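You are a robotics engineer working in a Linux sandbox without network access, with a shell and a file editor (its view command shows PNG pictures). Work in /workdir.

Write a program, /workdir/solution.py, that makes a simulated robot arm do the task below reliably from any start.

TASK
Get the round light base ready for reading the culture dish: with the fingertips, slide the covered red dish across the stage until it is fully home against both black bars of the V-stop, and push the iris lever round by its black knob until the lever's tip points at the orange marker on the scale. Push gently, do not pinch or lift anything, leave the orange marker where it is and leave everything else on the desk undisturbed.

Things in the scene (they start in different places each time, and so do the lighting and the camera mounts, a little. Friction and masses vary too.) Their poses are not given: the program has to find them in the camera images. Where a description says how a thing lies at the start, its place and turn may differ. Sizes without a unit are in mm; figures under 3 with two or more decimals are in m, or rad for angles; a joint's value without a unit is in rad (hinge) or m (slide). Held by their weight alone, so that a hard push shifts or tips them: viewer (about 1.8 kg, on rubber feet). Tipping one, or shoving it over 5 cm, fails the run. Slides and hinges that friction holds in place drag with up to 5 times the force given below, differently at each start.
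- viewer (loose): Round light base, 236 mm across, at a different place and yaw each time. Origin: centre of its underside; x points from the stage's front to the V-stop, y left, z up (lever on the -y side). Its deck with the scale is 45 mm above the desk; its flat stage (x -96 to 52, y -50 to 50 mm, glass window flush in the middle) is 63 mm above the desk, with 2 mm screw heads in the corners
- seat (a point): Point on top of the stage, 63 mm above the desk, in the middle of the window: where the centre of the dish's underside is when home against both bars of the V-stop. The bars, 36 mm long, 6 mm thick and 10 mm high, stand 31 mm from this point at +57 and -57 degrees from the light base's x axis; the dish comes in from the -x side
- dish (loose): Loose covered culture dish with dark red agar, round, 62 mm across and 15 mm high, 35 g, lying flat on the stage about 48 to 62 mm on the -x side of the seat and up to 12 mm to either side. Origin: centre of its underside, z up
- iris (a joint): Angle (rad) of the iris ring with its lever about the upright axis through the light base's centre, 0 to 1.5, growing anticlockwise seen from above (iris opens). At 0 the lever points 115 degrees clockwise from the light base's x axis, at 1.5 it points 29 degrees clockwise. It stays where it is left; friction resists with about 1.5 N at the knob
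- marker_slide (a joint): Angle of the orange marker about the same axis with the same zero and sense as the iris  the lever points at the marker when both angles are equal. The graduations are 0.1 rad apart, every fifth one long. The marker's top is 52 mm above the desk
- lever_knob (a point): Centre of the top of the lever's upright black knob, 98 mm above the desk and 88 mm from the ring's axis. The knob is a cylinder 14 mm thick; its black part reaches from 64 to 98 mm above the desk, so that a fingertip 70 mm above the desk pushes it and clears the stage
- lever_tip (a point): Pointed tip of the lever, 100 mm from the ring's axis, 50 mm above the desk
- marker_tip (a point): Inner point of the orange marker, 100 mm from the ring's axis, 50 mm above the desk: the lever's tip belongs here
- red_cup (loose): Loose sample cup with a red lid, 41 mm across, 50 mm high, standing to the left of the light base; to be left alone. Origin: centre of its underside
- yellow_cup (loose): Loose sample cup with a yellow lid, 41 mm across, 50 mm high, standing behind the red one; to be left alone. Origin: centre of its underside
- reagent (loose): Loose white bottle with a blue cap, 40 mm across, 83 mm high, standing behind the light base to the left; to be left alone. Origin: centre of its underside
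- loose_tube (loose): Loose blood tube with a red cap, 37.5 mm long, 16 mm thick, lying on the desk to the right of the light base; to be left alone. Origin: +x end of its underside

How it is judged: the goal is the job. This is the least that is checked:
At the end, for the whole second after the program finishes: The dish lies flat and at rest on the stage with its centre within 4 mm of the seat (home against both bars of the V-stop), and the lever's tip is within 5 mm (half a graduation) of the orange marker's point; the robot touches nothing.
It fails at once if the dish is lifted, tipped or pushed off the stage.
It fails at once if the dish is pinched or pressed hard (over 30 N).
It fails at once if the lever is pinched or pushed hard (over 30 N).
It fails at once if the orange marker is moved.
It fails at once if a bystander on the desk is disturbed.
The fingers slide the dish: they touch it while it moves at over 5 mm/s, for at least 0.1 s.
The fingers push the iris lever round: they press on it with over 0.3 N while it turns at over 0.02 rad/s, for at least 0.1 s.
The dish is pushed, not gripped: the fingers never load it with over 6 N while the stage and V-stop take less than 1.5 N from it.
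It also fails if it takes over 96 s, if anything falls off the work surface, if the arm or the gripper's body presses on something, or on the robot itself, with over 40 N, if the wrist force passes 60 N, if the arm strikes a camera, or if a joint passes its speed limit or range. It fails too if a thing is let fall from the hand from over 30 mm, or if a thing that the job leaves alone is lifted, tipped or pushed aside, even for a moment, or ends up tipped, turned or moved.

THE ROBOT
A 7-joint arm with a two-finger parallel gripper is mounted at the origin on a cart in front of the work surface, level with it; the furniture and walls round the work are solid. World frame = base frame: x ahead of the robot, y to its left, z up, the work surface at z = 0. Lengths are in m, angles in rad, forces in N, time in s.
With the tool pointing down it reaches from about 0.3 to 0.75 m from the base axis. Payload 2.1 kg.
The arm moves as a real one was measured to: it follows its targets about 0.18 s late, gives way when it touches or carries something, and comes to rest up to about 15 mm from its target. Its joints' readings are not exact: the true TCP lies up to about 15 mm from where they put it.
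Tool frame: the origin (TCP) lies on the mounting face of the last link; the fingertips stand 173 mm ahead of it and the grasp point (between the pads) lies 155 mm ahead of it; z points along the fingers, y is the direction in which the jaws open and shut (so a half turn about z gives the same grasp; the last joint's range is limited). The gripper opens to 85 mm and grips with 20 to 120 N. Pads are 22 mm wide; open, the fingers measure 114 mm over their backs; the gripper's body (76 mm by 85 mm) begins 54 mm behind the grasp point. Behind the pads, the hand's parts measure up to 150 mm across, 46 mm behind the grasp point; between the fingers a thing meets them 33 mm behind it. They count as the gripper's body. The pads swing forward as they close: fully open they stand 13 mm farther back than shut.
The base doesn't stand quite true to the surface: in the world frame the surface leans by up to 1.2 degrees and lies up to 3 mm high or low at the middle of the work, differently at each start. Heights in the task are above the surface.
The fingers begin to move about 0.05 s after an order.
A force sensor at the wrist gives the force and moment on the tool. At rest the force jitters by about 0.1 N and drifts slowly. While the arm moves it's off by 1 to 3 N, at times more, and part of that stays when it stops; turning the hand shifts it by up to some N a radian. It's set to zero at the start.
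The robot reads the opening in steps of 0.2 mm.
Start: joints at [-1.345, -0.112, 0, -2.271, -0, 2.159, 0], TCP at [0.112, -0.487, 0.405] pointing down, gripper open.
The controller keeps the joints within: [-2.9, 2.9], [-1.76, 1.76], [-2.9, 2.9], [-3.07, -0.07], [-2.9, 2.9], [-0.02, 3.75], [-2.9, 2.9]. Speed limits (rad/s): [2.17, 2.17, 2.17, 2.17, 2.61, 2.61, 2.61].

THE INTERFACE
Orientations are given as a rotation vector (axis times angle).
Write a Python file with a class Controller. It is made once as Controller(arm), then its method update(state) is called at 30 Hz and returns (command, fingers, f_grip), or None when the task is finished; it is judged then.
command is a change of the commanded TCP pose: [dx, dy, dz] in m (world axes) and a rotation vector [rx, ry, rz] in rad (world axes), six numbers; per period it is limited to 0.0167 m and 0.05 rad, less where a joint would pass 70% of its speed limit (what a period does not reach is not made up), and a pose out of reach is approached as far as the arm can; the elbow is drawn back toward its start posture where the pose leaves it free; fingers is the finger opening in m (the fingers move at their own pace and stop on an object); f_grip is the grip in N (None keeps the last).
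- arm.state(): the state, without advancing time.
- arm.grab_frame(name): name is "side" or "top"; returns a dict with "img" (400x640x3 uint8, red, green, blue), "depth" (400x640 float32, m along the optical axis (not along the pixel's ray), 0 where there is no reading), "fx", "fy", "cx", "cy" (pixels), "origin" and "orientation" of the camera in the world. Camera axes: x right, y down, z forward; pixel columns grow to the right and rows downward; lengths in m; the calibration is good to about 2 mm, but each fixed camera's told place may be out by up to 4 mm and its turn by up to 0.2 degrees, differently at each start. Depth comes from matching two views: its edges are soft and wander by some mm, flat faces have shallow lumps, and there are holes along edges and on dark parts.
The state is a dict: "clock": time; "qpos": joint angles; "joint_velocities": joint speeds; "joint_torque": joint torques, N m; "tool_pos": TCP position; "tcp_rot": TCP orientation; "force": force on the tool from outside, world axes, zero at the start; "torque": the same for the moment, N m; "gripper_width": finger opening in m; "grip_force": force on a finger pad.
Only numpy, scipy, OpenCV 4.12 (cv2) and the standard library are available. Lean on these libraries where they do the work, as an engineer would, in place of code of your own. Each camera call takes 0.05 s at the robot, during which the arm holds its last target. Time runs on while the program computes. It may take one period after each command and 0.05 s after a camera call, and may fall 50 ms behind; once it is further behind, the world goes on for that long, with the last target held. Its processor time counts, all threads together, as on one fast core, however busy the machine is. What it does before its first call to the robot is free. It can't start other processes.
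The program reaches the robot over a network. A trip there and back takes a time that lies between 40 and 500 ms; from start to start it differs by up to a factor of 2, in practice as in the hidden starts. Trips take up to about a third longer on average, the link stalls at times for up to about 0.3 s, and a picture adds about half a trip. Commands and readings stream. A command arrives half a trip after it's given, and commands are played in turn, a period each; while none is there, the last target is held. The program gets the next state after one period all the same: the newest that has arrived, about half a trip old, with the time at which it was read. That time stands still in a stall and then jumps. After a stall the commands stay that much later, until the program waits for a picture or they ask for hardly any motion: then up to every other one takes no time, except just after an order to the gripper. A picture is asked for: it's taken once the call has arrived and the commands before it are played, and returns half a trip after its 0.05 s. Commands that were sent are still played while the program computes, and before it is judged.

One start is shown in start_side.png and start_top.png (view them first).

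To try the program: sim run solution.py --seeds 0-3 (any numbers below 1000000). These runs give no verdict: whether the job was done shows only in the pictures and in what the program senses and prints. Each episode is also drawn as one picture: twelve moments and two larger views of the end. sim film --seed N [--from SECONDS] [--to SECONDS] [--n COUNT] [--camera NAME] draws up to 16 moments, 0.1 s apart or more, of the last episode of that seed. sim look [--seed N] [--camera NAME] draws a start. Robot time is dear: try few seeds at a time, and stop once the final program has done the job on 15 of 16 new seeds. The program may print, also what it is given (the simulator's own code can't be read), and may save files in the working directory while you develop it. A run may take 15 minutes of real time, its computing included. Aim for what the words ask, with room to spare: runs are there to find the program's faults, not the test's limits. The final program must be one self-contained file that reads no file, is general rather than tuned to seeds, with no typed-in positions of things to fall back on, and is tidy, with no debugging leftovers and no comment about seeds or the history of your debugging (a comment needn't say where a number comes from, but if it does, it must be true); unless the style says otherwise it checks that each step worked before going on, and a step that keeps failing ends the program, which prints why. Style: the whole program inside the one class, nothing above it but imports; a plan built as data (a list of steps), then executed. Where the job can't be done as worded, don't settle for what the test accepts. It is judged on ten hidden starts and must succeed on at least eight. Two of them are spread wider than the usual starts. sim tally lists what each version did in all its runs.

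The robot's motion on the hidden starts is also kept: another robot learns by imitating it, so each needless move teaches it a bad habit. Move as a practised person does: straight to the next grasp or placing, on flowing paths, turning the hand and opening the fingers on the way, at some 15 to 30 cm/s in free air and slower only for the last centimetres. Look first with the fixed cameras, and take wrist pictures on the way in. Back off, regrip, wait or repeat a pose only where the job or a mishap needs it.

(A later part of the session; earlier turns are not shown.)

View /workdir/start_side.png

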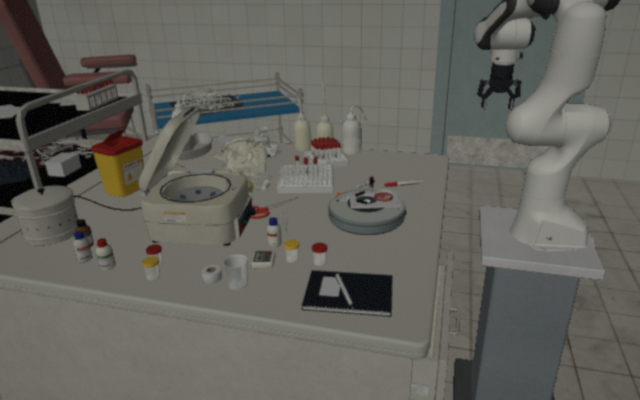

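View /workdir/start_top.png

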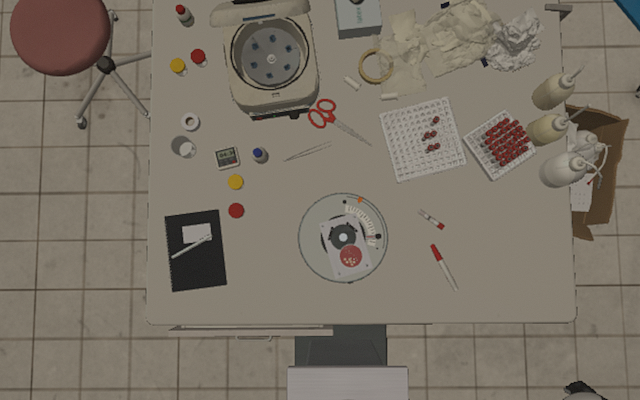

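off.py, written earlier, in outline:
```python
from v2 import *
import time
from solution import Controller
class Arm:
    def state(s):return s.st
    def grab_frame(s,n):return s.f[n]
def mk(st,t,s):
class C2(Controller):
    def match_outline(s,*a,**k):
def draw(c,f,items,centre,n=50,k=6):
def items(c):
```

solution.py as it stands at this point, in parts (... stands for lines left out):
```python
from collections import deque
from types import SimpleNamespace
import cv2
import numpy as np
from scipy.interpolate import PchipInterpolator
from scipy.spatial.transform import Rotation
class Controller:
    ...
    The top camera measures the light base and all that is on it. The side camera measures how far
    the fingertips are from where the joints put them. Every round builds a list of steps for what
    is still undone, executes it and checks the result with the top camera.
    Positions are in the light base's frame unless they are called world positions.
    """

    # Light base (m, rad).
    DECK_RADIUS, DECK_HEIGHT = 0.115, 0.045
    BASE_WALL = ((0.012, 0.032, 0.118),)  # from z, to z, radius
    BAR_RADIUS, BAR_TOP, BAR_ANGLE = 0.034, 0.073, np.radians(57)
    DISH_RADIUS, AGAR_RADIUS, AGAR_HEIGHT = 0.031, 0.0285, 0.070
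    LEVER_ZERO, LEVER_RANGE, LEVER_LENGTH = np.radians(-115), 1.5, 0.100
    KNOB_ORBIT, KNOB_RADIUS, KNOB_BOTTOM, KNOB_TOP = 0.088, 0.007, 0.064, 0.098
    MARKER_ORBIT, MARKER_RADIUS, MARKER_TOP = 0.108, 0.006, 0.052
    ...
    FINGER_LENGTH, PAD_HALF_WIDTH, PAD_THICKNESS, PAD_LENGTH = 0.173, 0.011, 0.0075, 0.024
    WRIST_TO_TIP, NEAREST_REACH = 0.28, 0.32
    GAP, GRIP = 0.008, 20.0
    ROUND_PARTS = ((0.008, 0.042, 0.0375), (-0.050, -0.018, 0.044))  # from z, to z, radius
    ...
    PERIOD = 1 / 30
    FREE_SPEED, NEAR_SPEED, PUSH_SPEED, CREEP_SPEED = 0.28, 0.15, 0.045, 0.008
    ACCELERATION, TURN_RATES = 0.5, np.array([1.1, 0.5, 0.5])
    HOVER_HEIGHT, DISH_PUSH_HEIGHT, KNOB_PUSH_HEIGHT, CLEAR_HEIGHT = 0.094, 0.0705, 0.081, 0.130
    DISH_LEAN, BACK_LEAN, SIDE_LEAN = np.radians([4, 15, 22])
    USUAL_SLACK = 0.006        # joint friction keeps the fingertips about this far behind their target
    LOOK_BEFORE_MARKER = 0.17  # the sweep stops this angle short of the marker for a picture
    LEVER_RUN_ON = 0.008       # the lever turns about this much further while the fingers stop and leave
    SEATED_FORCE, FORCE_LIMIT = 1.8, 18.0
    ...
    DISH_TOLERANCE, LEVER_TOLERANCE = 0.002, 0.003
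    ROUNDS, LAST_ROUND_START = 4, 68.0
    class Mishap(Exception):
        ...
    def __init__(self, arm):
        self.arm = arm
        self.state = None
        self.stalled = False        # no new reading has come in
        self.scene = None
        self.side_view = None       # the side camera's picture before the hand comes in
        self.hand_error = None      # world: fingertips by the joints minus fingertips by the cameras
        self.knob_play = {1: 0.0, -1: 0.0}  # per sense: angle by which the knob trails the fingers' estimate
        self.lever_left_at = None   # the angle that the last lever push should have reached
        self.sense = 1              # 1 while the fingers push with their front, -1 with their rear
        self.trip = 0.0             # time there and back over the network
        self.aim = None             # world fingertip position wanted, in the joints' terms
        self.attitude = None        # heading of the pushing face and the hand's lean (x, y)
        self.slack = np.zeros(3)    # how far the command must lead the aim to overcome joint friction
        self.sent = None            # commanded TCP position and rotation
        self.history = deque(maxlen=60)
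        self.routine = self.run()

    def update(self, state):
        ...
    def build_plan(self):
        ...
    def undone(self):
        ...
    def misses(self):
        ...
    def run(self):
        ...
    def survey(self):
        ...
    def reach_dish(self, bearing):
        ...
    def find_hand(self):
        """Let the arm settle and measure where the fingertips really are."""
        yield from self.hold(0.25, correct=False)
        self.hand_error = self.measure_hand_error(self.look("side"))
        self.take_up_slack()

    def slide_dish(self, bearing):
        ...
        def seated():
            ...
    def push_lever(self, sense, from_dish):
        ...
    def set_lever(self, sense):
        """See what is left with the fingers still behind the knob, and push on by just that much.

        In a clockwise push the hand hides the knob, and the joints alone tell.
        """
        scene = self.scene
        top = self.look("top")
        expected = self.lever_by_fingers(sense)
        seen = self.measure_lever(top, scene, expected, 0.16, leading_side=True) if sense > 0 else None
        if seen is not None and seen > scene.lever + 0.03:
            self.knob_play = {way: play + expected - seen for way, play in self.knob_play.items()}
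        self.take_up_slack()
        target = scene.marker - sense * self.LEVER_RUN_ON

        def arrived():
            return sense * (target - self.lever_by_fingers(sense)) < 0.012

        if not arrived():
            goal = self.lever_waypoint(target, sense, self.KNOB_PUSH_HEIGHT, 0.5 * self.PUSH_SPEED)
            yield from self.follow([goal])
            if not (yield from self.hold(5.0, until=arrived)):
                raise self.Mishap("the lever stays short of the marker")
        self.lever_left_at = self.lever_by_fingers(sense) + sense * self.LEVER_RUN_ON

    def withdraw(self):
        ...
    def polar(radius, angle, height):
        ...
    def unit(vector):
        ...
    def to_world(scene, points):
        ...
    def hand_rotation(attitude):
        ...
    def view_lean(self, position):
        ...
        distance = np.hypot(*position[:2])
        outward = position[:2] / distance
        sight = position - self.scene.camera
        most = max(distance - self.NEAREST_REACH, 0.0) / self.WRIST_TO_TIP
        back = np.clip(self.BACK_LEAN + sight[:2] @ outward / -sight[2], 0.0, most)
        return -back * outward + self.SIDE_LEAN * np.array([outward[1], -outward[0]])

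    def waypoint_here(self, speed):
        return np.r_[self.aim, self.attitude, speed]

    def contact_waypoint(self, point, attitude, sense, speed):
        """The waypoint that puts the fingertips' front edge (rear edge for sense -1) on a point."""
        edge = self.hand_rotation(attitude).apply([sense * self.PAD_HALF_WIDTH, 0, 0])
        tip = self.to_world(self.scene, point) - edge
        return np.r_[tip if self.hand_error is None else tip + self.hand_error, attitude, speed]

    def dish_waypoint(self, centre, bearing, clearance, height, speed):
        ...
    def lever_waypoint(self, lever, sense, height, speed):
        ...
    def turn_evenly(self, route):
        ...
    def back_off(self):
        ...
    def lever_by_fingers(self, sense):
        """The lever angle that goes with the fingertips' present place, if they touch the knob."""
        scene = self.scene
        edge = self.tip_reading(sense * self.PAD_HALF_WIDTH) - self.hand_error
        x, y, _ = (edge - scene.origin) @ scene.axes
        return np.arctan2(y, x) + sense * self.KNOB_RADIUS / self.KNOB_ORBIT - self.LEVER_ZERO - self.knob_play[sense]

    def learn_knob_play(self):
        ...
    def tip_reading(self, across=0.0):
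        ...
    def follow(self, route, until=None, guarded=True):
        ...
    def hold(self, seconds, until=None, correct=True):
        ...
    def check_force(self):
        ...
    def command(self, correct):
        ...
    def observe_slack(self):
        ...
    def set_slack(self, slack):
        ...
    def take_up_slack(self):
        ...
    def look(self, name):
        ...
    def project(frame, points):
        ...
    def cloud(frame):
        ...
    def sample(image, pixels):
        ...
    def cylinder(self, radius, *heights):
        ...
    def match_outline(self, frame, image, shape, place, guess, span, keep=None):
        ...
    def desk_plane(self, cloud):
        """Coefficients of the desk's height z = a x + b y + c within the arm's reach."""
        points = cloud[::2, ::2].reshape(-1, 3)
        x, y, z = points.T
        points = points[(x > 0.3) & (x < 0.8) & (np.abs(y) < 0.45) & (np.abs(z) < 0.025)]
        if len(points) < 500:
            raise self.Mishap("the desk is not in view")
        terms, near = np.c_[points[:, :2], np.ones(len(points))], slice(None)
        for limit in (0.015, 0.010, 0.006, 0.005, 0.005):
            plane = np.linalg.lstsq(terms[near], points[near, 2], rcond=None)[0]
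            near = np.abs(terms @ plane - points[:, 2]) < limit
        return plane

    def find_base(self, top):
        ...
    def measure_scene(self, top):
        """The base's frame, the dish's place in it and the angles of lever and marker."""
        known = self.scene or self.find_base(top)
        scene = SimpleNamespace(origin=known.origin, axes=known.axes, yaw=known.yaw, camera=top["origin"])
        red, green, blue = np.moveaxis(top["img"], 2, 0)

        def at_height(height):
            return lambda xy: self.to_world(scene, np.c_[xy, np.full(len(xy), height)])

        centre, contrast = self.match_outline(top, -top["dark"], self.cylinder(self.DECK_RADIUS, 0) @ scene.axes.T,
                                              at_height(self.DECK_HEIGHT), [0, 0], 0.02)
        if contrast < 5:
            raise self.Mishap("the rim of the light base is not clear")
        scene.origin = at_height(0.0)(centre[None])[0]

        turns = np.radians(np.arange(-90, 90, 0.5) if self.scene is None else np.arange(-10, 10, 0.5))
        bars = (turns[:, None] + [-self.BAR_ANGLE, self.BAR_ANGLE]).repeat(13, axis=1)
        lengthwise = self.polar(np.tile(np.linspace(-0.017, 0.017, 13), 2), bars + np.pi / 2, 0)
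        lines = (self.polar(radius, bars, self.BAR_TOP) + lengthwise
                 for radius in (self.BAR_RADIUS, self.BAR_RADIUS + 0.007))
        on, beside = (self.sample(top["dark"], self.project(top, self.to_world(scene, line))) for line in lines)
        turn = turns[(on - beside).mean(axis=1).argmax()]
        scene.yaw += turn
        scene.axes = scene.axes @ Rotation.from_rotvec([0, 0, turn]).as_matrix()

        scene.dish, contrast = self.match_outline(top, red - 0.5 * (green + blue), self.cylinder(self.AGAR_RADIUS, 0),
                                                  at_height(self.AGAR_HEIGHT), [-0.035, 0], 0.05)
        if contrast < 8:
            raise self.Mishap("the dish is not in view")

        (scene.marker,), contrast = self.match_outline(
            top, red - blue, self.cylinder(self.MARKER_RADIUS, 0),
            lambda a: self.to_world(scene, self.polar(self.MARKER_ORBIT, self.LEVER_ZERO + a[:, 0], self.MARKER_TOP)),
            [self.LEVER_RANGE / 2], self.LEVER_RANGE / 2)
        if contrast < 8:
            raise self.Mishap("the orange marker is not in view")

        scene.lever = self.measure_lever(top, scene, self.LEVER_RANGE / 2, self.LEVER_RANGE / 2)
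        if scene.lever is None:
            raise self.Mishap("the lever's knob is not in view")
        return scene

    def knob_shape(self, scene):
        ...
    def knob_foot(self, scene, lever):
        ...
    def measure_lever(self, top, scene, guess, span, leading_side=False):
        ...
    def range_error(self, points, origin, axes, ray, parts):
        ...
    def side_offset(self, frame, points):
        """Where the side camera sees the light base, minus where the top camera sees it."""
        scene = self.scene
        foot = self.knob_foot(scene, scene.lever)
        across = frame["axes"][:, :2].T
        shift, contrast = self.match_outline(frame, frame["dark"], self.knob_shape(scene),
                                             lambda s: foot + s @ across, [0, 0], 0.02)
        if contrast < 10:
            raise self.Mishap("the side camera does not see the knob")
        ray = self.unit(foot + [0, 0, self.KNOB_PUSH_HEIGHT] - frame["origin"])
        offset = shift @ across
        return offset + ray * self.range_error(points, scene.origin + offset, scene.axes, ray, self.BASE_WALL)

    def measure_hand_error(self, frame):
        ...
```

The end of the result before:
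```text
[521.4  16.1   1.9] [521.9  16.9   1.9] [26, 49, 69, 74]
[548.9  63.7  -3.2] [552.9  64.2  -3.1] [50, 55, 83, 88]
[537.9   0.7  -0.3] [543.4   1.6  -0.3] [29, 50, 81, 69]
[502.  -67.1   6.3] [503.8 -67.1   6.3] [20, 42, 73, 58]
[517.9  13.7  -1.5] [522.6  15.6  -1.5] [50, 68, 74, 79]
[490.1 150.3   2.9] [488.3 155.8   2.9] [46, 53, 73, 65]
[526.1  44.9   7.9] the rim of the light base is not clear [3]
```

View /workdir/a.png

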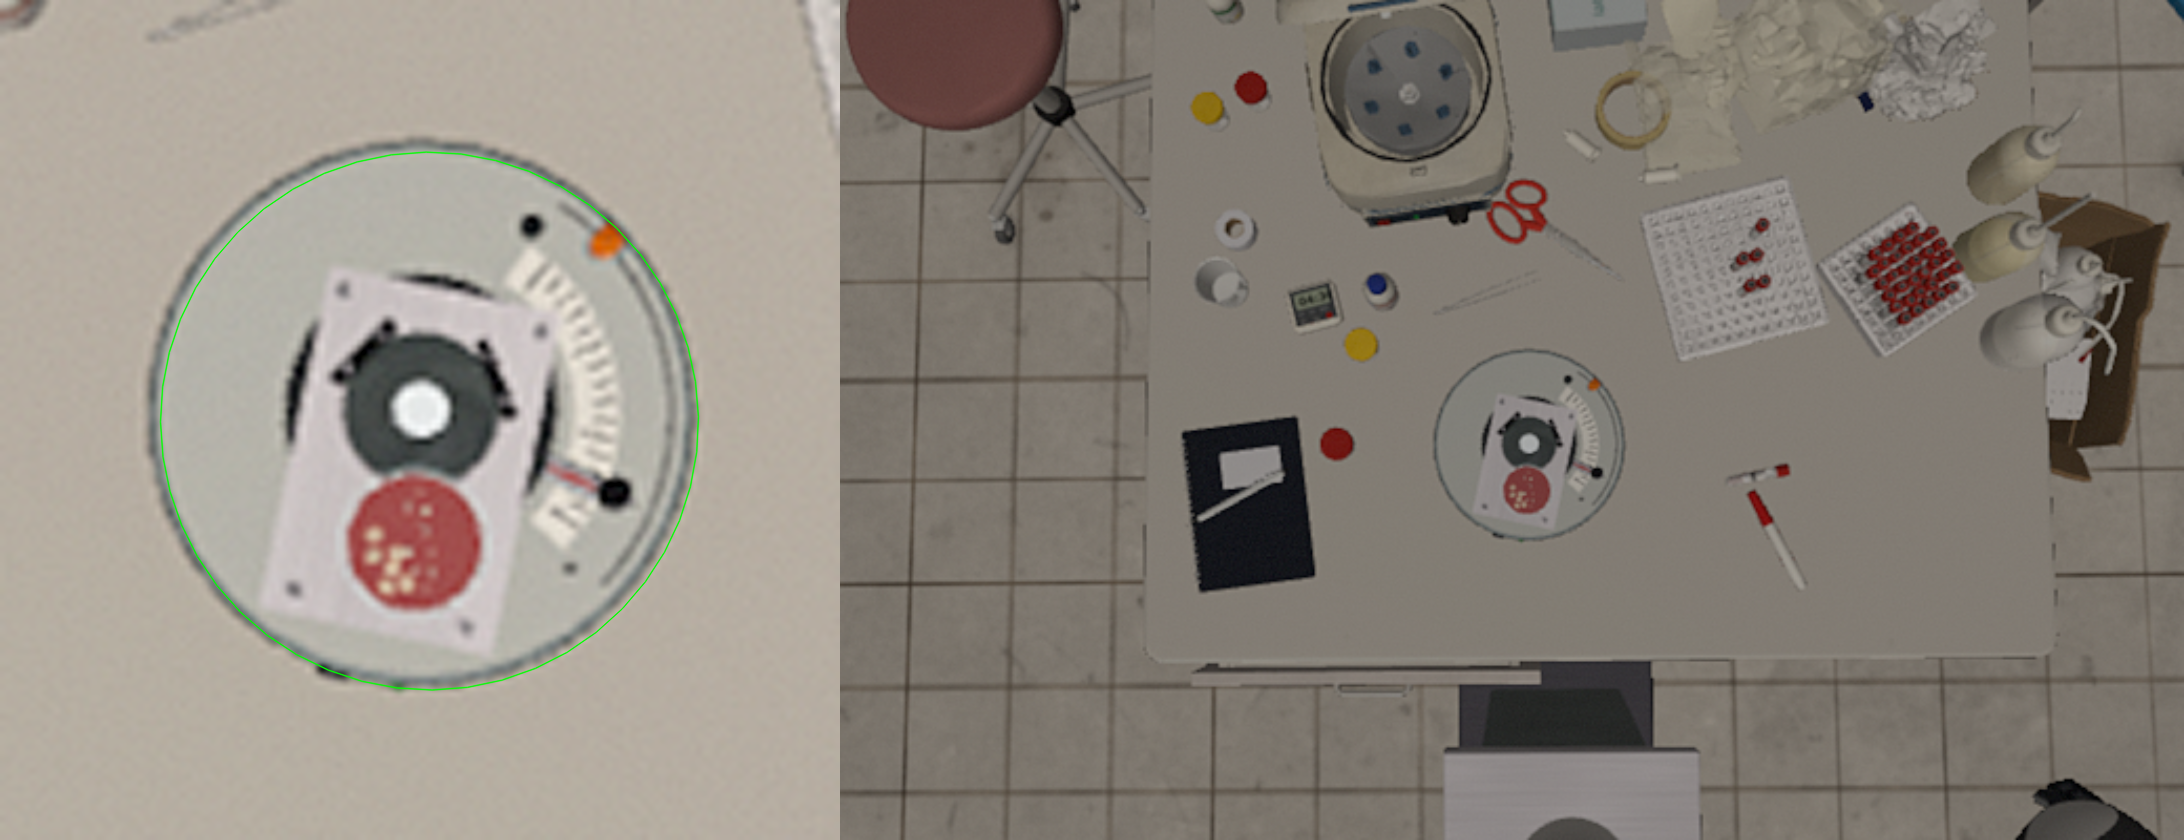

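```bash
cd /workdir; cat > d2.py <<'E'
from off import *
np.set_printoptions(precision=0)
r=np.arange(.108,.125,.001);print(r*1e3)
for st,fr in D:
    a,c=mk(st,fr[0],fr[1]);c.con=[];top=c.look('top');k=c.find_base(top)
    pl=lambda xy:c.to_world(k,np.c_[xy,np.full(len(xy),.045)])
    ce,con=c.match_outline(top,-top['dark'],c.cylinder(.115,0)@k.axes.T,pl,[0,0],.02)
    an=np.linspace(0,6.28,90)[:,None];P=c.to_world(k,c.polar(r[None],an,.045)+np.r_[ce,0])
    print(ce*1e3,round(con),np.median(-c.sample(top['dark'],c.project(top,P)),0))
E
python3 d2.py
```

```text
[108. 109. 110. 111. 112. 113. 114. 115. 116. 117. 118. 119. 120. 121. 122. 123. 124.]
[0. 1.] 26 [82. 84. 84. 82. 75. 61. 44. 31. 28. 36. 48. 61. 69. 73. 71. 70. 69.]
[4. 1.] 50 [100. 101. 104. 105.  99.  85.  66.  46.  35.  34.  46.  61.  73.  78.  78.  76.  75.]
[6. 1.] 29 [84. 86. 86. 84. 78. 67. 53. 41. 34. 38. 50. 63. 73. 77. 76. 75. 74.]
[2. 0.] 20 [81. 82. 83. 79. 72. 59. 44. 33. 31. 40. 54. 68. 76. 78. 77. 76. 75.]
[5. 2.] 50 [ 97.  99. 100.  99.  95.  85.  70.  53.  40.  35.  39.  48.  55.  59.  59.  58.  57.]
[-2.  6.] 46 [93. 95. 96. 95. 91. 78. 62. 45. 35. 34. 40. 50. 57. 61. 60. 59. 58.]
[3. 3.] 3 [58. 60. 58. 55. 48. 38. 28. 23. 25. 35. 47. 56. 62. 62. 60. 59. 58.]
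```

```bash
cd /workdir; python3 - <<'E'
s=open('solution.py').read()
def rep(a,b):
    global s
    assert s.count(a)==1,a
    s=s.replace(a,b)
rep("DECK_RADIUS, DECK_HEIGHT = 0.115","DECK_RADIUS, DECK_HEIGHT = 0.1137")
rep('''        centre, contrast = self.match_outline(top, -top["dark"], self.cylinder(self.DECK_RADIUS, 0) @ scene.axes.T,
                                              at_height(self.DECK_HEIGHT), [0, 0], 0.02)
''','''        # The depth's scale is not exact, so the deck's bright face is tried in several sizes.
        fits = [self.match_outline(top, -top["dark"], self.cylinder(scale * self.DECK_RADIUS, 0) @ scene.axes.T,
                                   at_height(self.DECK_HEIGHT), [0, 0], 0.02) for scale in np.linspace(0.98, 1.02, 5)]
        centre, contrast = max(fits, key=lambda fit: fit[1])
''')
open('solution.py','w').write(s)
E
cat > d3.py <<'E'
from off import *
from types import SimpleNamespace as N
def sv(st,t,s,known=None):
    a,c=mk(st,t,s);c.con=[]
    if known:c.find_base=lambda top:known(c,top)
    c.survey();return c
def vec(c):
    s=c.scene;return np.r_[np.degrees(s.yaw),s.dish*1e3,(s.marker-s.lever)*100]
for st,fr in D:
    ref=vec(sv(st,fr[0],fr[1]));E=[];C=[]
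    for k in(.988,1,1.01):
        for g in(.6,1,1.4):
            t=dict(fr[2],depth=fr[2]['depth']*k,img=np.clip(fr[2]['img']*float(g),0,255).astype('u1'))
            try:c=sv(st,t,fr[1]);E.append(vec(c)-ref);C.append([max(c.con[:5])]+c.con[5:])
            except Exception as e:print('  fail',k,g,e)
    print(ref,np.abs(E).max(0),np.min(C,0))
st,fr=D[0];T=[];C=[]
for i in range(2,38):
    im=cv2.imread(f'pics/look_{i}.png');u,v,_=cv2.HoughCircles(cv2.cvtColor(im[130:320,200:450],cv2.COLOR_BGR2GRAY),cv2.HOUGH_GRADIENT,1,300,param1=60,param2=15,minRadius=42,maxRadius=48)[0,0]
    t=dict(fr[0],img=im[...,::-1].copy(),origin=np.array([.5,.06,1.413]))
    def known(c,top):
        d=top['axes']@[(u+200-t['cx'])/t['fx'],(v+130-t['cy'])/t['fy'],1];p=t['origin']+d*(.045-1.413)/d[2];return N(origin=p*[1,1,0],axes=np.eye(3),yaw=0.)
    try:c=sv(st,t,fr[1],known);C.append([max(c.con[:5])]+c.con[5:]);T.append(draw(c,t,items(c),c.scene.origin+[0,0,.05],50,3))
    except Exception as e:print(i,e);T.append(np.zeros((300,300,3),'u1'))
print(np.min(C,0));cv2.imwrite('a.png',np.vstack([np.hstack(T[i:i+6]) for i in range(0,36,6)]))
for fn in sorted(glob.glob('data/r_*')):
    L,P,sc,he,so=pickle.load(open(fn,'rb'));o=[]
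    for g in(.6,1,1.4):
        G=lambda f:dict(f,img=np.clip(f['img']*float(g),0,255).astype('u1'))
        a,c=mk(P[0][2],G(P[0][3]),G(P[1][3]));c.con=[];c.survey();a.st=P[2][2];a.f['side']=G(P[2][3]);c.con=[]
        o+=[c.measure_hand_error(c.look('side'))*1e3,c.con[:]];a.f['top']=G(P[-1][3]);c.survey();o+=[np.array(c.misses())*1e3]
    print(*o)
E
python3 d3.py
```

View /workdir/a.png

```text
[ 18.  -57.4  -1.8  51.8] [0.5 0.7 0.8 0.3] [15 15 18 19]
[  3.5 -60.7  -1.3  48.9] [0.5 0.8 0.5 0.3] [20 17 24 24]
[-16.5 -53.5   5.4 102.2] [0.  0.6 0.3 0.3] [14 16 24 21]
[-19.5 -50.2   9.7 106.7] [0.5 0.6 0.5 0.5] [13 13 19 17]
[ -9.  -60.8  -2.7 132.9] [0.  0.8 0.4 0.6] [17 21 20 20]
[-16.5 -53.5  -2.3  68.2] [0.5 0.9 0.5 0.4] [17 16 20 18]
[-11.5 -55.8  -7.4 115.6] [0.5 0.7 0.7 0.2] [10 10 11 12]
[29 31 44 24]
[7.2 0.6 4.3] [16, 52] [0.1 0.7] [7.1 0.5 4.2] [49, 55] [0.2 0.8] [7.1 0.5 4.2] [103, 56] [0.2 0.8]
[ 7.9 -0.5 -0.1] [15, 49] [0.  0.6] [ 7.9 -0.5 -0.1] [47, 52] [0.1 0.6] [ 7.8 -0.5 -0. ] [98, 52] [0.1 0.5]
[5.5 0.5 6.1] [11, 52] [0.2 1.5] [5.6 0.6 6.1] [34, 54] [0.1 1.5] [5.6 0.6 6.5] [70, 55] [0.1 1.5]
[ 9.6 -3.8  3.7] [14, 50] [0.3 0.4] [ 9.7 -3.8  3.7] [44, 52] [0.3 0.4] [ 9.5 -3.8  3.8] [92, 53] [0.3 0.4]
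```

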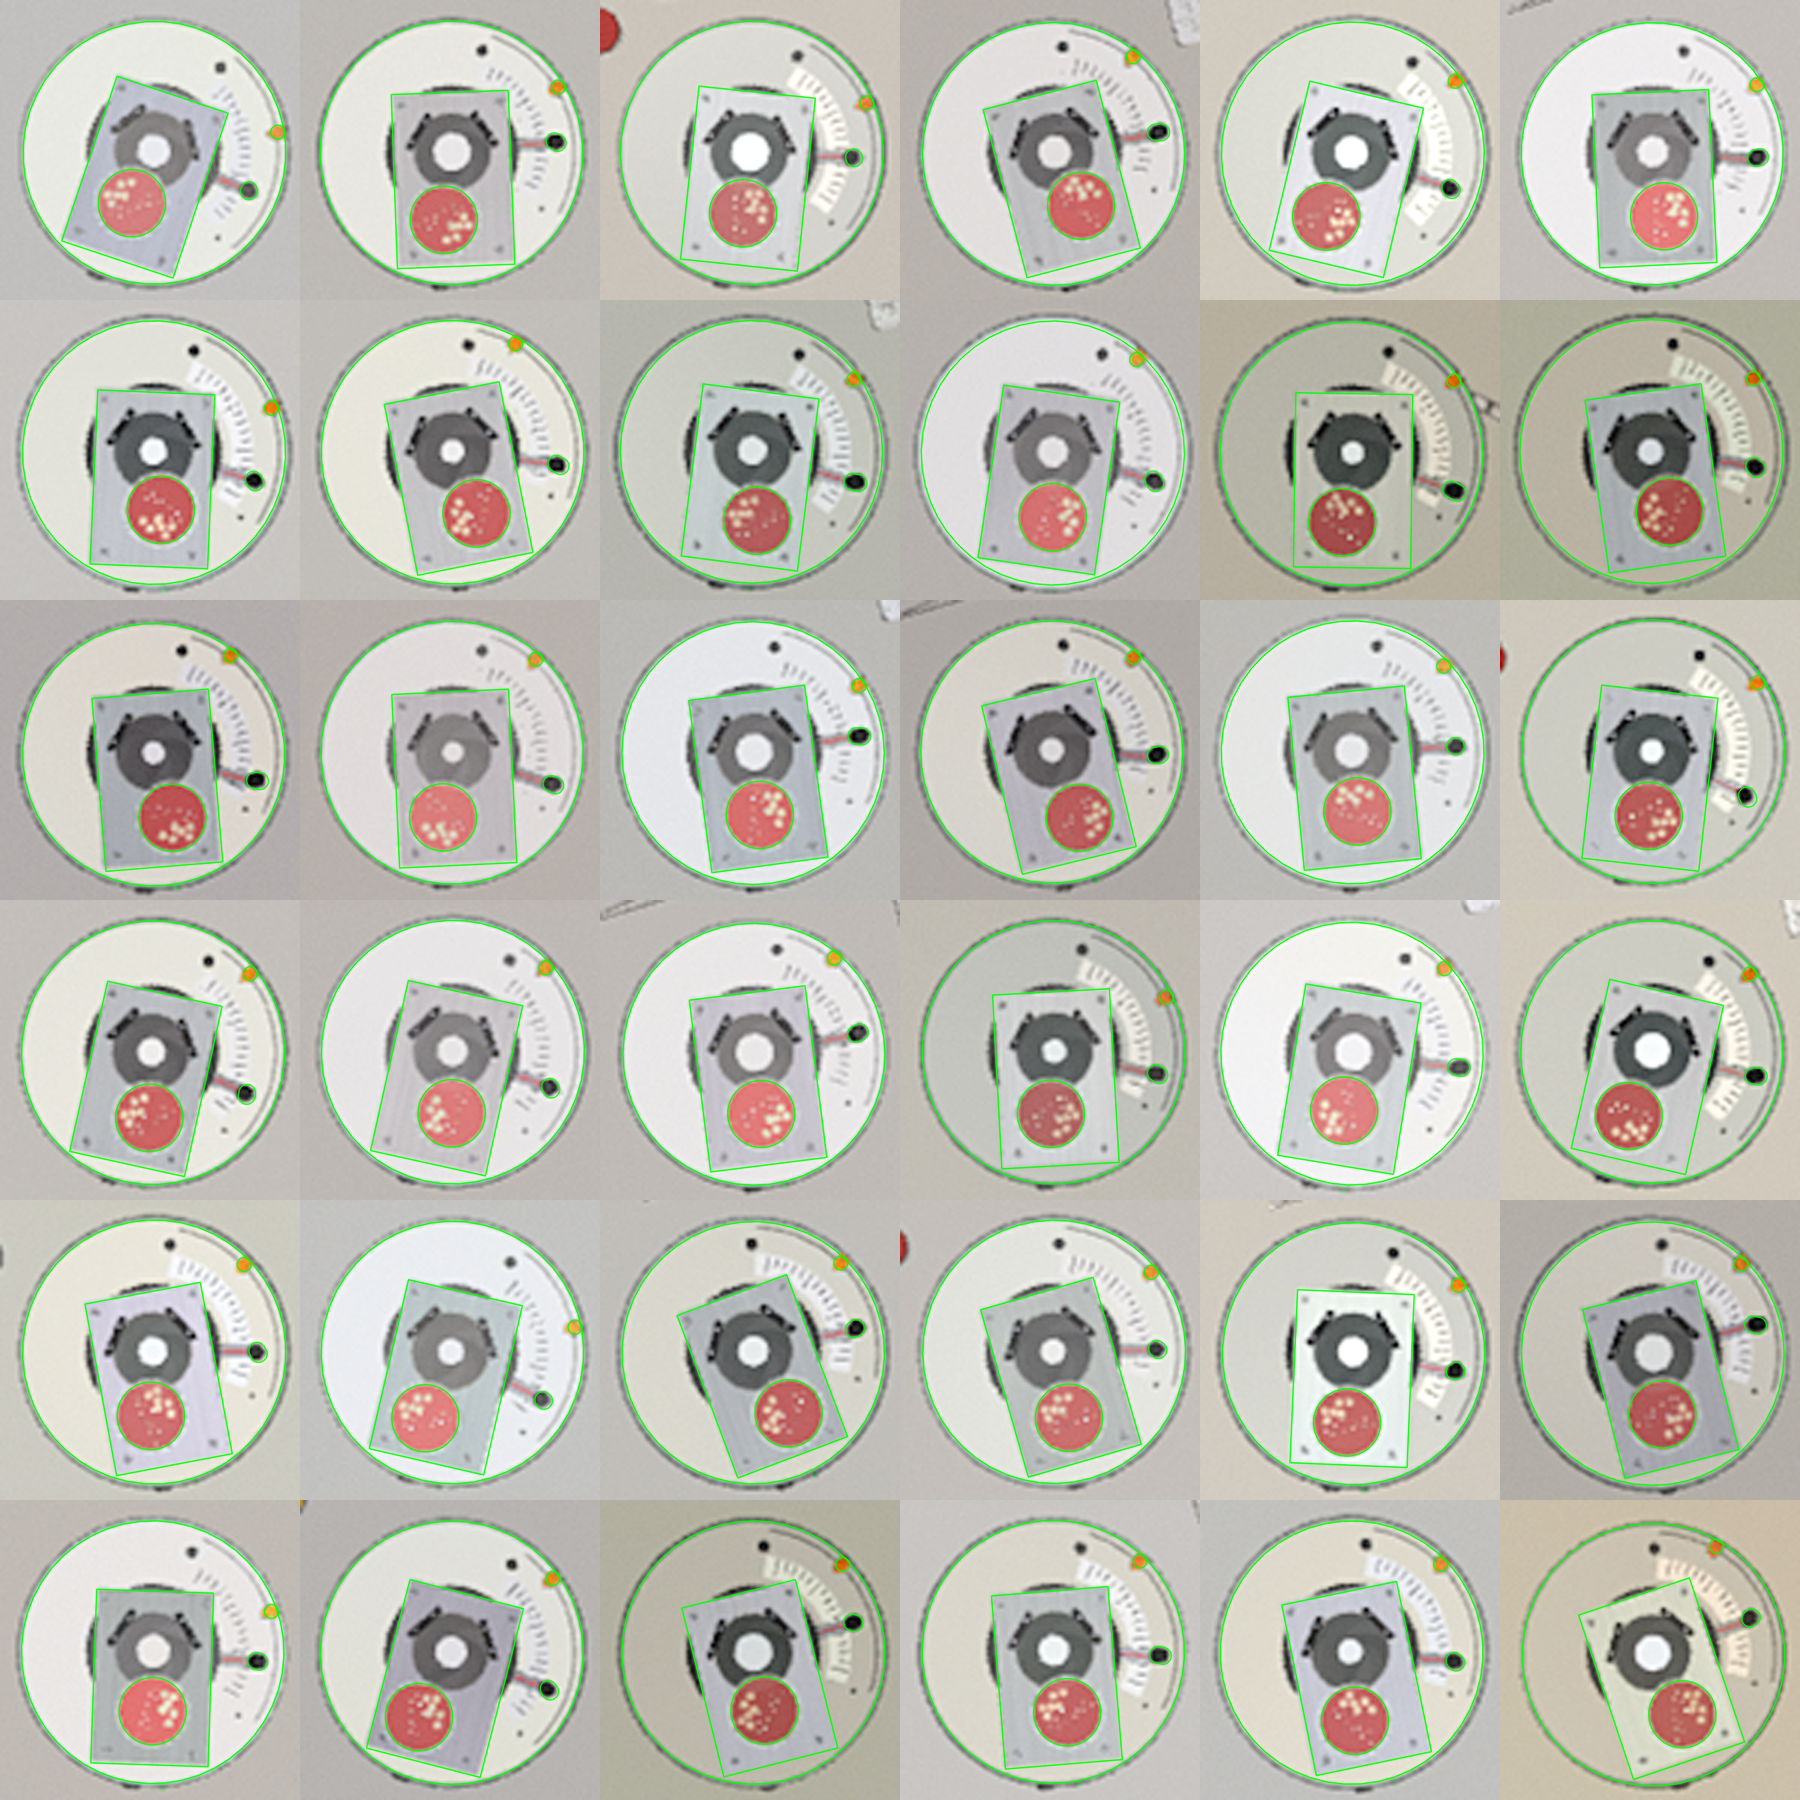

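```bash
cd /workdir; sed -i 's/(np.abs(z) < 0.025)/(np.abs(z) < 0.03)/; s/lambda s: foot + s @ across, \[0, 0\], 0.02)/lambda s: foot + s @ across, [0, 0], 0.028)/' solution.py; python3 d3.py && sim run solution.py --seeds 205 | grep -v drawn && sim run solution.py --seeds 300-305 | grep -v drawn
```

```text
[ 18.  -57.5  -1.7  51.8] [0.5 0.7 0.8 0.4] [15 15 18 18]
[  4.  -60.7  -0.9  48.9] [1.  0.8 0.9 0.3] [20 17 24 24]
[-16.5 -53.6   5.7 102.3] [0.5 0.7 0.8 0.7] [14 16 24 20]
[-19.5 -50.1   9.6 106.7] [0.5 0.6 0.4 0.5] [13 13 19 16]
[ -9.  -60.9  -2.8 132.8] [0.5 0.9 0.5 0.6] [17 22 20 20]
[-16.5 -53.5  -2.4  68.2] [0.5 0.8 0.4 0.2] [17 16 20 18]
[-12.  -55.9  -7.9 115.8] [0.5 0.7 0.3 0.3] [10 10 10 11]
[29 31 44 24]
[7.  0.5 4.1] [16, 52] [0.3 0.4] [7.  0.5 4.1] [49, 55] [0.3 0.6] [7.  0.5 4.1] [103, 56] [0.2 0.8]
[ 7.8 -0.5 -0.1] [15, 49] [0.  0.3] [ 7.8 -0.5 -0.1] [47, 52] [0.1 0.6] [ 7.8 -0.5 -0. ] [97, 52] [0.1 0.4]
[5.5 0.7 6.2] [11, 52] [0.  1.5] [5.5 0.7 6.2] [34, 54] [0.  1.5] [5.5 0.7 6.2] [70, 56] [0.  1.5]
[ 9.7 -3.8  3.4] [14, 50] [0.2 0.4] [ 9.7 -3.8  3.7] [44, 52] [0.3 0.6] [ 9.7 -3.8  3.6] [91, 53] [0.3 0.4]
seed 205: ran (18.08 s, 0.17 s of it while the program computed)
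  peaks (forces smoothed over 0.04 s; joint_speed as a share of its limit): {'wrist_N': 4.78, 'joint_speed': 0.53}
  printed:
    Done: dish 0.5 mm from the seat, lever 0.1 mm from the marker
1 run
seed 300: ran (17.86 s, 0.22 s of it while the program computed)
  peaks (forces smoothed over 0.04 s; joint_speed as a share of its limit): {'wrist_N': 4.03, 'joint_speed': 0.52}
  printed:
    Done: dish 0.2 mm from the seat, lever 1.5 mm from the marker
seed 301: ran (17.81 s, 0.18 s of it while the program computed)
  peaks (forces smoothed over 0.04 s; joint_speed as a share of its limit): {'wrist_N': 3.98, 'joint_speed': 0.48}
  printed:
    Done: dish 0.2 mm from the seat, lever 0.2 mm from the marker
seed 302: ran (18.72 s, 0.22 s of it while the program computed)
  peaks (forces smoothed over 0.04 s; joint_speed as a share of its limit): {'wrist_N': 4.46, 'joint_speed': 0.43}
  printed:
    Done: dish 0.2 mm from the seat, lever 1.0 mm from the marker
seed 303: ran (17.32 s, 0.16 s of it while the program computed)
  peaks (forces smoothed over 0.04 s; joint_speed as a share of its limit): {'wrist_N': 4.53, 'joint_speed': 0.47}
  printed:
    Done: dish 0.2 mm from the seat, lever 1.5 mm from the marker
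seed 304: ran (29.3 s, 0.17 s of it while the program computed)
  peaks (forces smoothed over 0.04 s; joint_speed as a share of its limit): {'wrist_N': 5.67, 'joint_speed': 0.49}
  printed:
    Done: dish 0.4 mm from the seat, lever 2.1 mm from the marker
seed 305: ran (17.68 s, 0.17 s of it while the program computed)
  peaks (forces smoothed over 0.04 s; joint_speed as a share of its limit): {'wrist_N': 4.46, 'joint_speed': 0.51}
  printed:
    Done: dish 0.2 mm from the seat, lever 0.8 mm from the marker
6 run
```

```bash
cd /workdir; cat solution.py tail.py > dev.py; sim run dev.py --seeds 304 | tee o.txt; python3 an.py 6 $(grep -o 'r_0[0-9._]*' o.txt)
```

View /workdir/a.png

```text
seed 304: ran (29.37 s, 0.24 s of it while the program computed)
  peaks (forces smoothed over 0.04 s; joint_speed as a share of its limit): {'wrist_N': 5.67, 'joint_speed': 0.49}
  printed:
    Done: dish 0.4 mm from the seat, lever 2.1 mm from the marker
    hand [ 8.4 -5.3  9.1] play {1: -0.078, -1: -0.046} over 0.021 trip 0.55
    r_0.480_0.050
seed 304 drawn, picture: /workdir/pics/film_36_304.png
1 run
r_0.480_0.050 o [576.4  63.3  -3.9] yaw 5.5 dish [-58.9   7.6] 0.19500000000000003 0.819 [np.float64(0.33), np.float64(0.55), np.float64(0.55), np.float64(0.55), np.float64(0.54), np.float64(0.55), np.float64(0.55)]
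 4.88 find_hand  [-123.2   20.8   84.8] [-146.4  -84.3  125.6] [0. 0. 0.] [ 0.5 -1.2 -0.1]
 6.18 slide_dish [-128.8   19.2   83.5] [-131.    20.2   84.4] [7.8 0.9 0.3] [ 0.5 -0.4  0.1]
 6.38 slide_dish [-120.8   17.    80.2] [-131.    20.1   84.4] [7.8 0.9 0.3] [ 0.6 -0.   0.2]
 6.54 slide_dish [-112.5   15.2   77.2] [-131.    20.    84.4] [7.8 0.9 0.3] [ 0.5 -0.3  0.3]
 6.78 slide_dish [-104.1   13.6   74.3] [-131.    20.    84.4] [7.8 0.9 0.3] [ 0.4 -0.3  0.2]
 6.91 slide_dish [-95.7  12.3  71.4] [-129.9   19.2   84.7] [7.7 1.  0.2] [0.4 0.2 0.3]
 7.18 slide_dish [-86.9  11.2  70.4] [-121.8   16.6   82.2] [ 7.7  1.1 -0. ] [ 0.5 -0.5  0.1]
 7.38 slide_dish [-78.   10.1  70.4] [-116.2   15.3   79.5] [ 7.6  1.4 -0.4] [ 0.7 -0.4  0.2]
 7.58 slide_dish [-69.    8.9  70.4] [-110.1   14.4   77.1] [ 7.7  1.4 -0.5] [ 0.7 -0.3  0.1]
 7.72 slide_dish [-60.1   7.8  70.4] [-105.2   13.7   75.8] [ 7.6  1.3 -0.6] [ 0.4 -0.5  0.1]
 7.97 slide_dish [-51.2   6.6  70.5] [-94.3  12.6  72.6] [ 7.6  1.1 -0.8] [ 0.4 -0.1  0.2]
 8.19 slide_dish [-42.3   5.5  70.5] [-83.8  12.   71.2] [ 7.5  0.9 -1. ] [0.2 0.2 0.1]
 8.36 slide_dish [-35.2   4.5  70.5] [-75.5  11.6  70.8] [ 7.5  0.5 -0.9] [-0.1 -0.5  0.3]
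 8.53 slide_dish [-31.6   4.1  70.5] [-66.7  11.   70.6] [ 7.4  0.  -0.9] [ 0.4 -0.4  0.5]
 8.78 slide_dish [-29.3   3.8  70.5] [-54.9   9.8  70.1] [ 7.3 -0.5 -0.7] [ 0.2 -0.   0.1]
 8.96 slide_dish [-27.5   3.6  70.5] [-47.1   8.8  69.8] [ 7.2 -0.9 -0.5] [ 0.  -0.7  0.3]
 9.18 slide_dish [-25.9   3.3  70.5] [-37.5   7.2  69.6] [ 7.3 -1.2 -0.3] [ 0.1 -0.3  0. ]
 9.36 slide_dish [-24.3   3.1  70.5] [-32.    6.   69.2] [ 7.3 -1.4 -0.1] [ 0.3 -0.4 -0.3]
 9.54 slide_dish [-22.8   2.9  70.5] [-30.4   5.4  68.8] [ 7.3 -1.5  0.3] [-1.1  0.2  0.9]
 9.79 push_lever [ 22.5 361.5  71.5] [ 30.8 372.7  68.8] [ 4.4 -5.2  0.1] [-2.3  0.9  1.1]
 9.99 push_lever [ 41.3 371.3  76.5] [ 30.7 372.8  68.8] [ 4.4 -5.2  0.1] [-2.9  1.2  1.6]
10.18 push_lever [ 55.1 376.2  81.4] [ 30.6 372.9  68.8] [ 4.4 -5.2  0.1] [-3.4  1.7  1.6]
10.38 push_lever [  58.9 -152.    84.7] [ 30.6 373.   68.8] [ 4.4 -5.2  0.1] [-4.1  1.7  1.6]
10.59 push_lever [  73.4 -116.2   87.2] [ 30.6 373.   68.8] [ 4.4 -5.2  0.1] [-4.3  1.6  2.1]
10.78 push_lever [ 86.5 -99.1  87.2] [ 30.7 372.2  68.8] [ 4.4 -5.2  0.1] [-1.  -1.2  1.8]
10.94 push_lever [ 86.9 -83.5  82.2] [ 34.  373.9  69.6] [ 4.4 -5.2  0.1] [ 1.2 -1.1 -0.6]
11.16 push_lever [ 88.  -74.3  81.1] [ 44.2 386.1  73.9] [ 4.4 -5.2  0.1] [ 0.3  0.4 -0.1]
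11.35 push_lever [ 88.3 -65.5  81. ] [  53.6 -133.1   78.7] [ 4.4 -5.2  0.1] [ 1.1 -0.8 -0.7]
11.58 push_lever [ 88.3 -56.7  81. ] [ 80.2 -92.7  81.4] [ 4.4 -5.2  0.1] [-0.1 -1.4  0.7]
11.76 push_lever [ 88.3 -47.9  81. ] [ 94.4 -84.5  81.5] [ 5.5 -4.1  0.4] [ 0.5 -0.3 -0.7]
11.97 push_lever [ 88.3 -39.1  81. ] [ 96.7 -79.8  81.3] [ 7.5 -1.6  0.5] [ 0.5 -0.  -0.5]
12.12 push_lever [ 88.3 -30.3  81. ] [ 95.8 -74.4  80.9] [ 8.1 -0.6  0.4] [ 0.1 -0.3 -0.2]
12.38 push_lever [ 88.3 -21.5  81. ] [ 96.1 -63.4  80.1] [8.2 0.3 0.5] [-0.  -0.5 -0.2]
12.56 push_lever [ 88.3 -14.9  81. ] [ 94.7 -56.2  80.3] [7.9 0.6 0.7] [ 0.3 -0.9  0.4]
12.78 push_lever [ 88.3 -14.9  81. ] [ 93.5 -48.3  80.3] [7.9 0.6 0.7] [-1. -1.  1.]
13.98 set_lever  [ 91.4 -15.4  80.3] [ 92.  -16.2  80.2] [8.9 4.2 1.4] [-0.5 -3.2 -0.4]
14.22 set_lever  [ 90.  -11.1  80.6] [ 92.  -16.2  80.2] [8.9 4.2 1.4] [-0.6 -3.2 -0.4]
14.41 set_lever  [88.9 -6.8 80.8] [ 92.  -16.2  80.2] [8.9 4.2 1.4] [-0.5 -3.1 -0.5]
14.61 set_lever  [88.3 -3.8 81. ] [ 92.  -16.2  80.2] [8.9 4.2 1.4] [-0.7 -3.3 -0.5]
14.83 set_lever  [88.3 -3.8 81. ] [ 91.8 -14.8  80.2] [8.9 4.3 1.4] [-0.9 -3.7 -0.8]
15.03 set_lever  [88.3 -3.8 81. ] [ 91.5 -11.2  80.2] [8.8 4.6 1.5] [ 0.5 -4.2 -0.6]
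15.22 set_lever  [88.3 -3.8 81. ] [91.1 -7.  80.2] [8.5 5.  1.6] [ 0.2 -3.7 -0.6]
15.43 withdraw   [88.4 -6.3 81.5] [88.5 -3.6 80.6] [8.4 5.2 1.7] [-0.4 -1.6  0.1]
15.62 withdraw   [ 91.9 -23.7  88.4] [85.5 -2.1 80.9] [8.4 5.2 1.7] [-0.5 -1.6  0.4]
15.80 withdraw   [ 99.2 -29.8 110.2] [85.1 -1.9 81. ] [8.4 5.2 1.7] [-0.4 -1.9  0.1]
16.01 withdraw   [110.8 -33.8 134.6] [85.  -1.9 81. ] [8.4 5.2 1.7] [-0.5 -1.9 -0.5]
16.23 withdraw   [141.1 -41.3 153.1] [85.4 -2.3 81.1] [8.4 5.2 1.7] [ 1.3  0.2 -0. ]
16.41 withdraw   [164.8 -45.1 158. ] [89.1 -8.9 82.8] [8.4 5.2 1.7] [ 0.6  0.  -1. ]
16.59 withdraw   [170.4 -45.8 158.3] [ 96.8 -12.7 101.3] [8.4 5.2 1.7] [ 0.3  0.6 -0. ]
16.81 push_lever [160.7 -40.4 160. ] [108.2 -18.3 132.4] [-3. -2.  0.] [1.5 0.9 1. ]
17.87 push_lever [150.1 -36.  159.7] [165.  -38.4 154.9] [-3. -2.  0.] [0.5 0.  0.1]
18.02 push_lever [128.2 -23.7 158.6] [165.  -38.4 154.9] [-3. -2.  0.] [0.6 0.1 0.3]
18.28 push_lever [109.3  -6.  156.5] [165.  -38.4 154.9] [-3. -2.  0.] [ 0.7 -0.2  0.2]
18.49 push_lever [ 96.3  17.5 153.1] [162.6 -38.5 154.4] [-3. -2.  0.] [ 0.9 -1.3  0.1]
18.64 push_lever [ 91.9  45.2 146.9] [151.8 -38.3 153.3] [-3. -2.  0.] [ 0.2  0.1 -1. ]
18.89 push_lever [ 94.2  63.9 137.5] [126.7 -32.2 157.2] [-3. -2.  0.] [-0.5 -0.2 -0.3]
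18.99 push_lever [ 95.   67.2 124.6] [115.5 -26.1 158.4] [-3. -2.  0.] [-0.5  0.9  0.4]
19.29 push_lever [ 94.6  65.4 102.1] [ 87.6   8.4 154.1] [-3. -2.  0.] [ 0.5  0.2 -0.4]
19.50 push_lever [94.2 62.9 86.6] [ 78.9  39.1 146.6] [-3. -2.  0.] [0.5 1.  0.3]
19.64 push_lever [93.2 57.6 79.5] [ 78.8  56.4 140.2] [-3. -2.  0.] [0.9 0.1 0.3]
19.89 push_lever [92.6 49.  79.4] [ 82.4  66.2 123.3] [-3. -2.  0.] [0.8 0.3 0.6]
20.03 push_lever [92.6 40.4 79.5] [ 84.3  63.9 107.6] [-3. -2.  0.] [ 1.1  0.4 -0.2]
20.29 push_lever [92.6 39.4 79.5] [85.3 59.1 82.6] [-3. -2.  0.] [-0.   0.7 -0. ]
20.50 push_lever [92.6 39.4 79.5] [84.7 53.9 74.7] [-3. -2.  0.] [ 0.7  0.6 -0.5]
21.61 set_lever  [93.7 35.5 76.7] [94.6 38.2 74.3] [-3.5  0.4  5.3] [0.3 0.1 0.2]
21.69 set_lever  [92.6 32.6 79.4] [94.7 38.1 74.3] [-3.5  0.5  5.3] [0.6 0.2 0.4]
21.98 set_lever  [92.6 32.5 79.5] [94.7 38.1 74.3] [-3.5  0.5  5.3] [0.5 0.4 0.2]
22.12 set_lever  [92.6 32.5 79.5] [94.7 38.1 74.3] [-3.5  0.6  5.3] [0.6 0.5 0.2]
22.38 set_lever  [92.6 32.5 79.5] [96.  36.2 74.4] [-3.5  1.   5.5] [ 0.4  0.4 -0.6]
22.60 set_lever  [92.6 32.5 79.5] [97.1 34.6 76.4] [-3.7  1.9  5.5] [0.4 0.2 0. ]
22.77 set_lever  [92.6 32.5 79.5] [97.  34.4 77.3] [-4.2  2.5  5.5] [ 0.4 -0.1  0.1]
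23.02 set_lever  [92.6 32.5 79.5] [96.8 34.2 77.1] [-5.5  2.7  6.3] [ 0.3  0.2 -0.1]
23.23 set_lever  [92.6 32.5 79.5] [96.5 34.4 77.1] [-6.3  3.   6.9] [ 0.6  0.  -0.2]
23.37 set_lever  [92.6 32.5 79.5] [96.  34.7 77.1] [-6.9  3.2  7.3] [ 0.4  0.1 -0.3]
23.44 set_lever  [92.6 32.5 79.5] [95.7 34.7 77. ] [-7.1  3.3  7.4] [ 0.3 -0.3 -0.6]
23.77 set_lever  [92.6 32.5 79.5] [94.2 33.9 77.9] [-7.4  3.3  7.7] [ 0.2 -0.1 -0.5]
24.02 set_lever  [92.6 32.5 79.5] [93.8 33.6 78.4] [-7.8  3.4  7.9] [ 1.4 -0.3 -1.2]
24.20 set_lever  [92.6 32.5 79.5] [93.8 33.6 78.4] [-8.1  3.6  8.1] [ 1.5 -0.3 -1.1]
24.43 set_lever  [92.6 32.5 79.5] [93.8 33.5 78.4] [-8.4  3.6  8.3] [ 2.1 -0.4 -1.1]
24.59 set_lever  [92.6 32.5 79.5] [93.8 33.5 78.5] [-8.7  3.7  8.5] [ 2.1 -0.6 -1.5]
24.79 set_lever  [92.6 32.5 79.5] [93.7 33.4 78.5] [-9.   3.8  8.7] [ 2.4 -0.5 -1.6]
25.02 withdraw   [93.4 34.8 79.9] [93.6 33.3 78.5] [-9.1  3.8  8.8] [ 2.3 -1.  -2. ]
25.18 withdraw   [101.2  49.4  85.7] [93.5 33.3 78.5] [-9.1  3.8  8.8] [ 2.6 -1.2 -2. ]
25.38 withdraw   [103.3  50.3  99.9] [93.4 33.2 78.7] [-9.1  3.8  8.8] [ 2.5 -0.9 -1.9]
25.62 withdraw   [101.7  33.7 123.3] [93.1 32.9 79.1] [-9.1  3.8  8.8] [ 2.7 -0.8 -1.8]
25.81 withdraw   [105.7  11.4 136.8] [92.8 33.8 80.1] [-9.1  3.8  8.8] [-0.  -0.5 -0.4]
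26.01 withdraw   [118.1 -11.1 147.6] [92.7 43.  86.7] [-9.1  3.8  8.8] [ 0.6 -0.2 -0. ]
26.20 withdraw   [140.  -30.8 155.1] [97.7 50.5 98.2] [-9.1  3.8  8.8] [ 1.5  1.7 -0.7]
26.39 withdraw   [162.2 -42.6 158. ] [101.8  42.  117.5] [-9.1  3.8  8.8] [ 1.1  0.9 -0.6]
26.57 withdraw   [170.2 -45.9 158.3] [106.9  21.6 135.9] [-9.1  3.8  8.8] [ 1.  -0.1  1.1]
26.80 withdraw   [170.2 -45.9 158.3] [117.2  -5.7 149.3] [-9.1  3.8  8.8] [ 1.   0.6 -0.3]
```

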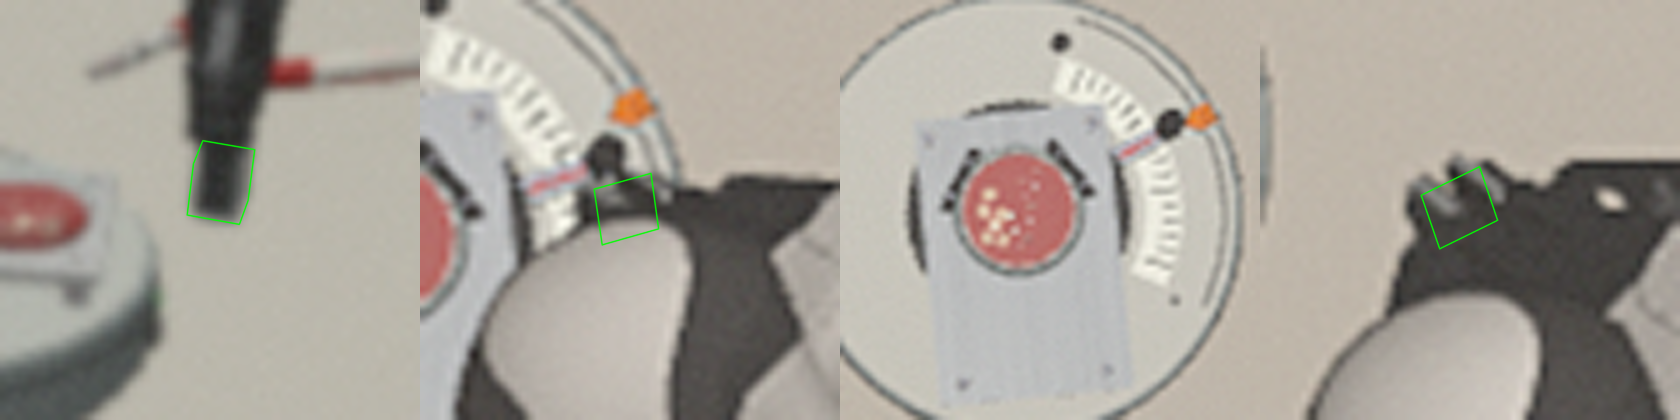

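```bash
cd /workdir; python3 - <<'E'
s=open('solution.py').read()
def rep(a,b):
    global s
    assert s.count(a)==1,a
    s=s.replace(a,b)
rep('''            goal = self.lever_waypoint(target, sense, self.KNOB_PUSH_HEIGHT, 0.5 * self.PUSH_SPEED)
''','''            # A pure turn about the ring's axis: a sideways pull would make the knob jump out of the gap.
            left = target - self.lever_by_fingers(sense)
            goal = self.waypoint_here(0.5 * self.PUSH_SPEED)
            goal[:3] = scene.origin + Rotation.from_rotvec(left * scene.axes[:, 2]).apply(self.aim - scene.origin)
            goal[3] += left
''')
rep("        return np.r_[tip if self.hand_error is None else tip + self.hand_error, attitude, speed]","        return np.r_[tip + self.reading_error(attitude), attitude, speed]")
rep("self.tip_reading(sense * self.PAD_HALF_WIDTH) - self.hand_error","self.tip_reading(sense * self.PAD_HALF_WIDTH) - self.reading_error(self.attitude)")
rep("    def waypoint_here(",'''    def reading_error(self, attitude):
        """Fingertips by the joints minus fingertips by the cameras, for a hand in this attitude."""
        if self.hand_error is None:
            return np.zeros(3)
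        return self.hand_error + self.LEAN_SHIFT * np.r_[attitude[1:], 0]

    def waypoint_here(''')
rep('''self.hand_error = self.measure_hand_error(self.look("side"))''','''self.hand_error = self.measure_hand_error(self.look("side")) - self.LEAN_SHIFT * np.r_[self.attitude[1:], 0]''')
rep("    GAP, GRIP","    LEAN_SHIFT = 0.008  # m per rad of lean by which the fingertips stand ahead of their reading\n    GAP, GRIP")
rep("# world: fingertips by the joints minus fingertips by the cameras","# reading_error of the upright hand, in the world")
open('solution.py','w').write(s)
E
awk 'length>120{print FNR": "$0}' solution.py; python3 scr.py | tail -1;  python3 scr.py cw | tail -1; sim run solution.py --seeds 304 | grep -v drawn; sim run solution.py --seeds 400-404 | grep -v drawn
```

```text
[-1.1  -0.4  -0.26 -2.99 -0.28  2.46 -2.69] [ 0.12  0.55  0.81 -2.08  1.15  2.89  1.37] 0.7311561379505988 0.5400334104177653
[-0.8  -0.4  -0.3  -2.99 -0.28  2.11 -2.03] [ 0.26  0.7   0.81 -1.51  0.99  2.78  1.37] 0.7311561379505988 0.4310001246721146
seed 304: ran (19.38 s, 0.17 s of it while the program computed)
  peaks (forces smoothed over 0.04 s; joint_speed as a share of its limit): {'wrist_N': 5.67, 'joint_speed': 0.46}
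  printed:
    Done: dish 0.4 mm from the seat, lever 1.8 mm from the marker
1 run
seed 400: ran (18.19 s, 0.23 s of it while the program computed)
  peaks (forces smoothed over 0.04 s; joint_speed as a share of its limit): {'wrist_N': 4.57, 'joint_speed': 0.49}
  printed:
    Done: dish 0.4 mm from the seat, lever 1.8 mm from the marker
seed 401: ran (17.0 s, 0.19 s of it while the program computed)
  peaks (forces smoothed over 0.04 s; joint_speed as a share of its limit): {'wrist_N': 3.96, 'joint_speed': 0.45}
  printed:
    Done: dish 0.2 mm from the seat, lever 1.7 mm from the marker
seed 402: ran (47.34 s, 0.17 s of it while the program computed)
  peaks (forces smoothed over 0.04 s; joint_speed as a share of its limit): {'wrist_N': 5.17, 'joint_speed': 0.45}
  printed:
    Done: dish 0.4 mm from the seat, lever 1.5 mm from the marker
seed 403: ran (17.8 s, 0.22 s of it while the program computed)
  peaks (forces smoothed over 0.04 s; joint_speed as a share of its limit): {'wrist_N': 4.54, 'joint_speed': 0.44}
  printed:
    Done: dish 0.4 mm from the seat, lever 0.0 mm from the marker
seed 404: ran (19.2 s, 0.17 s of it while the program computed)
  peaks (forces smoothed over 0.04 s; joint_speed as a share of its limit): {'wrist_N': 5.36, 'joint_speed': 0.51}
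  printed:
    Done: dish 0.3 mm from the seat, lever 1.8 mm from the marker
5 run
```

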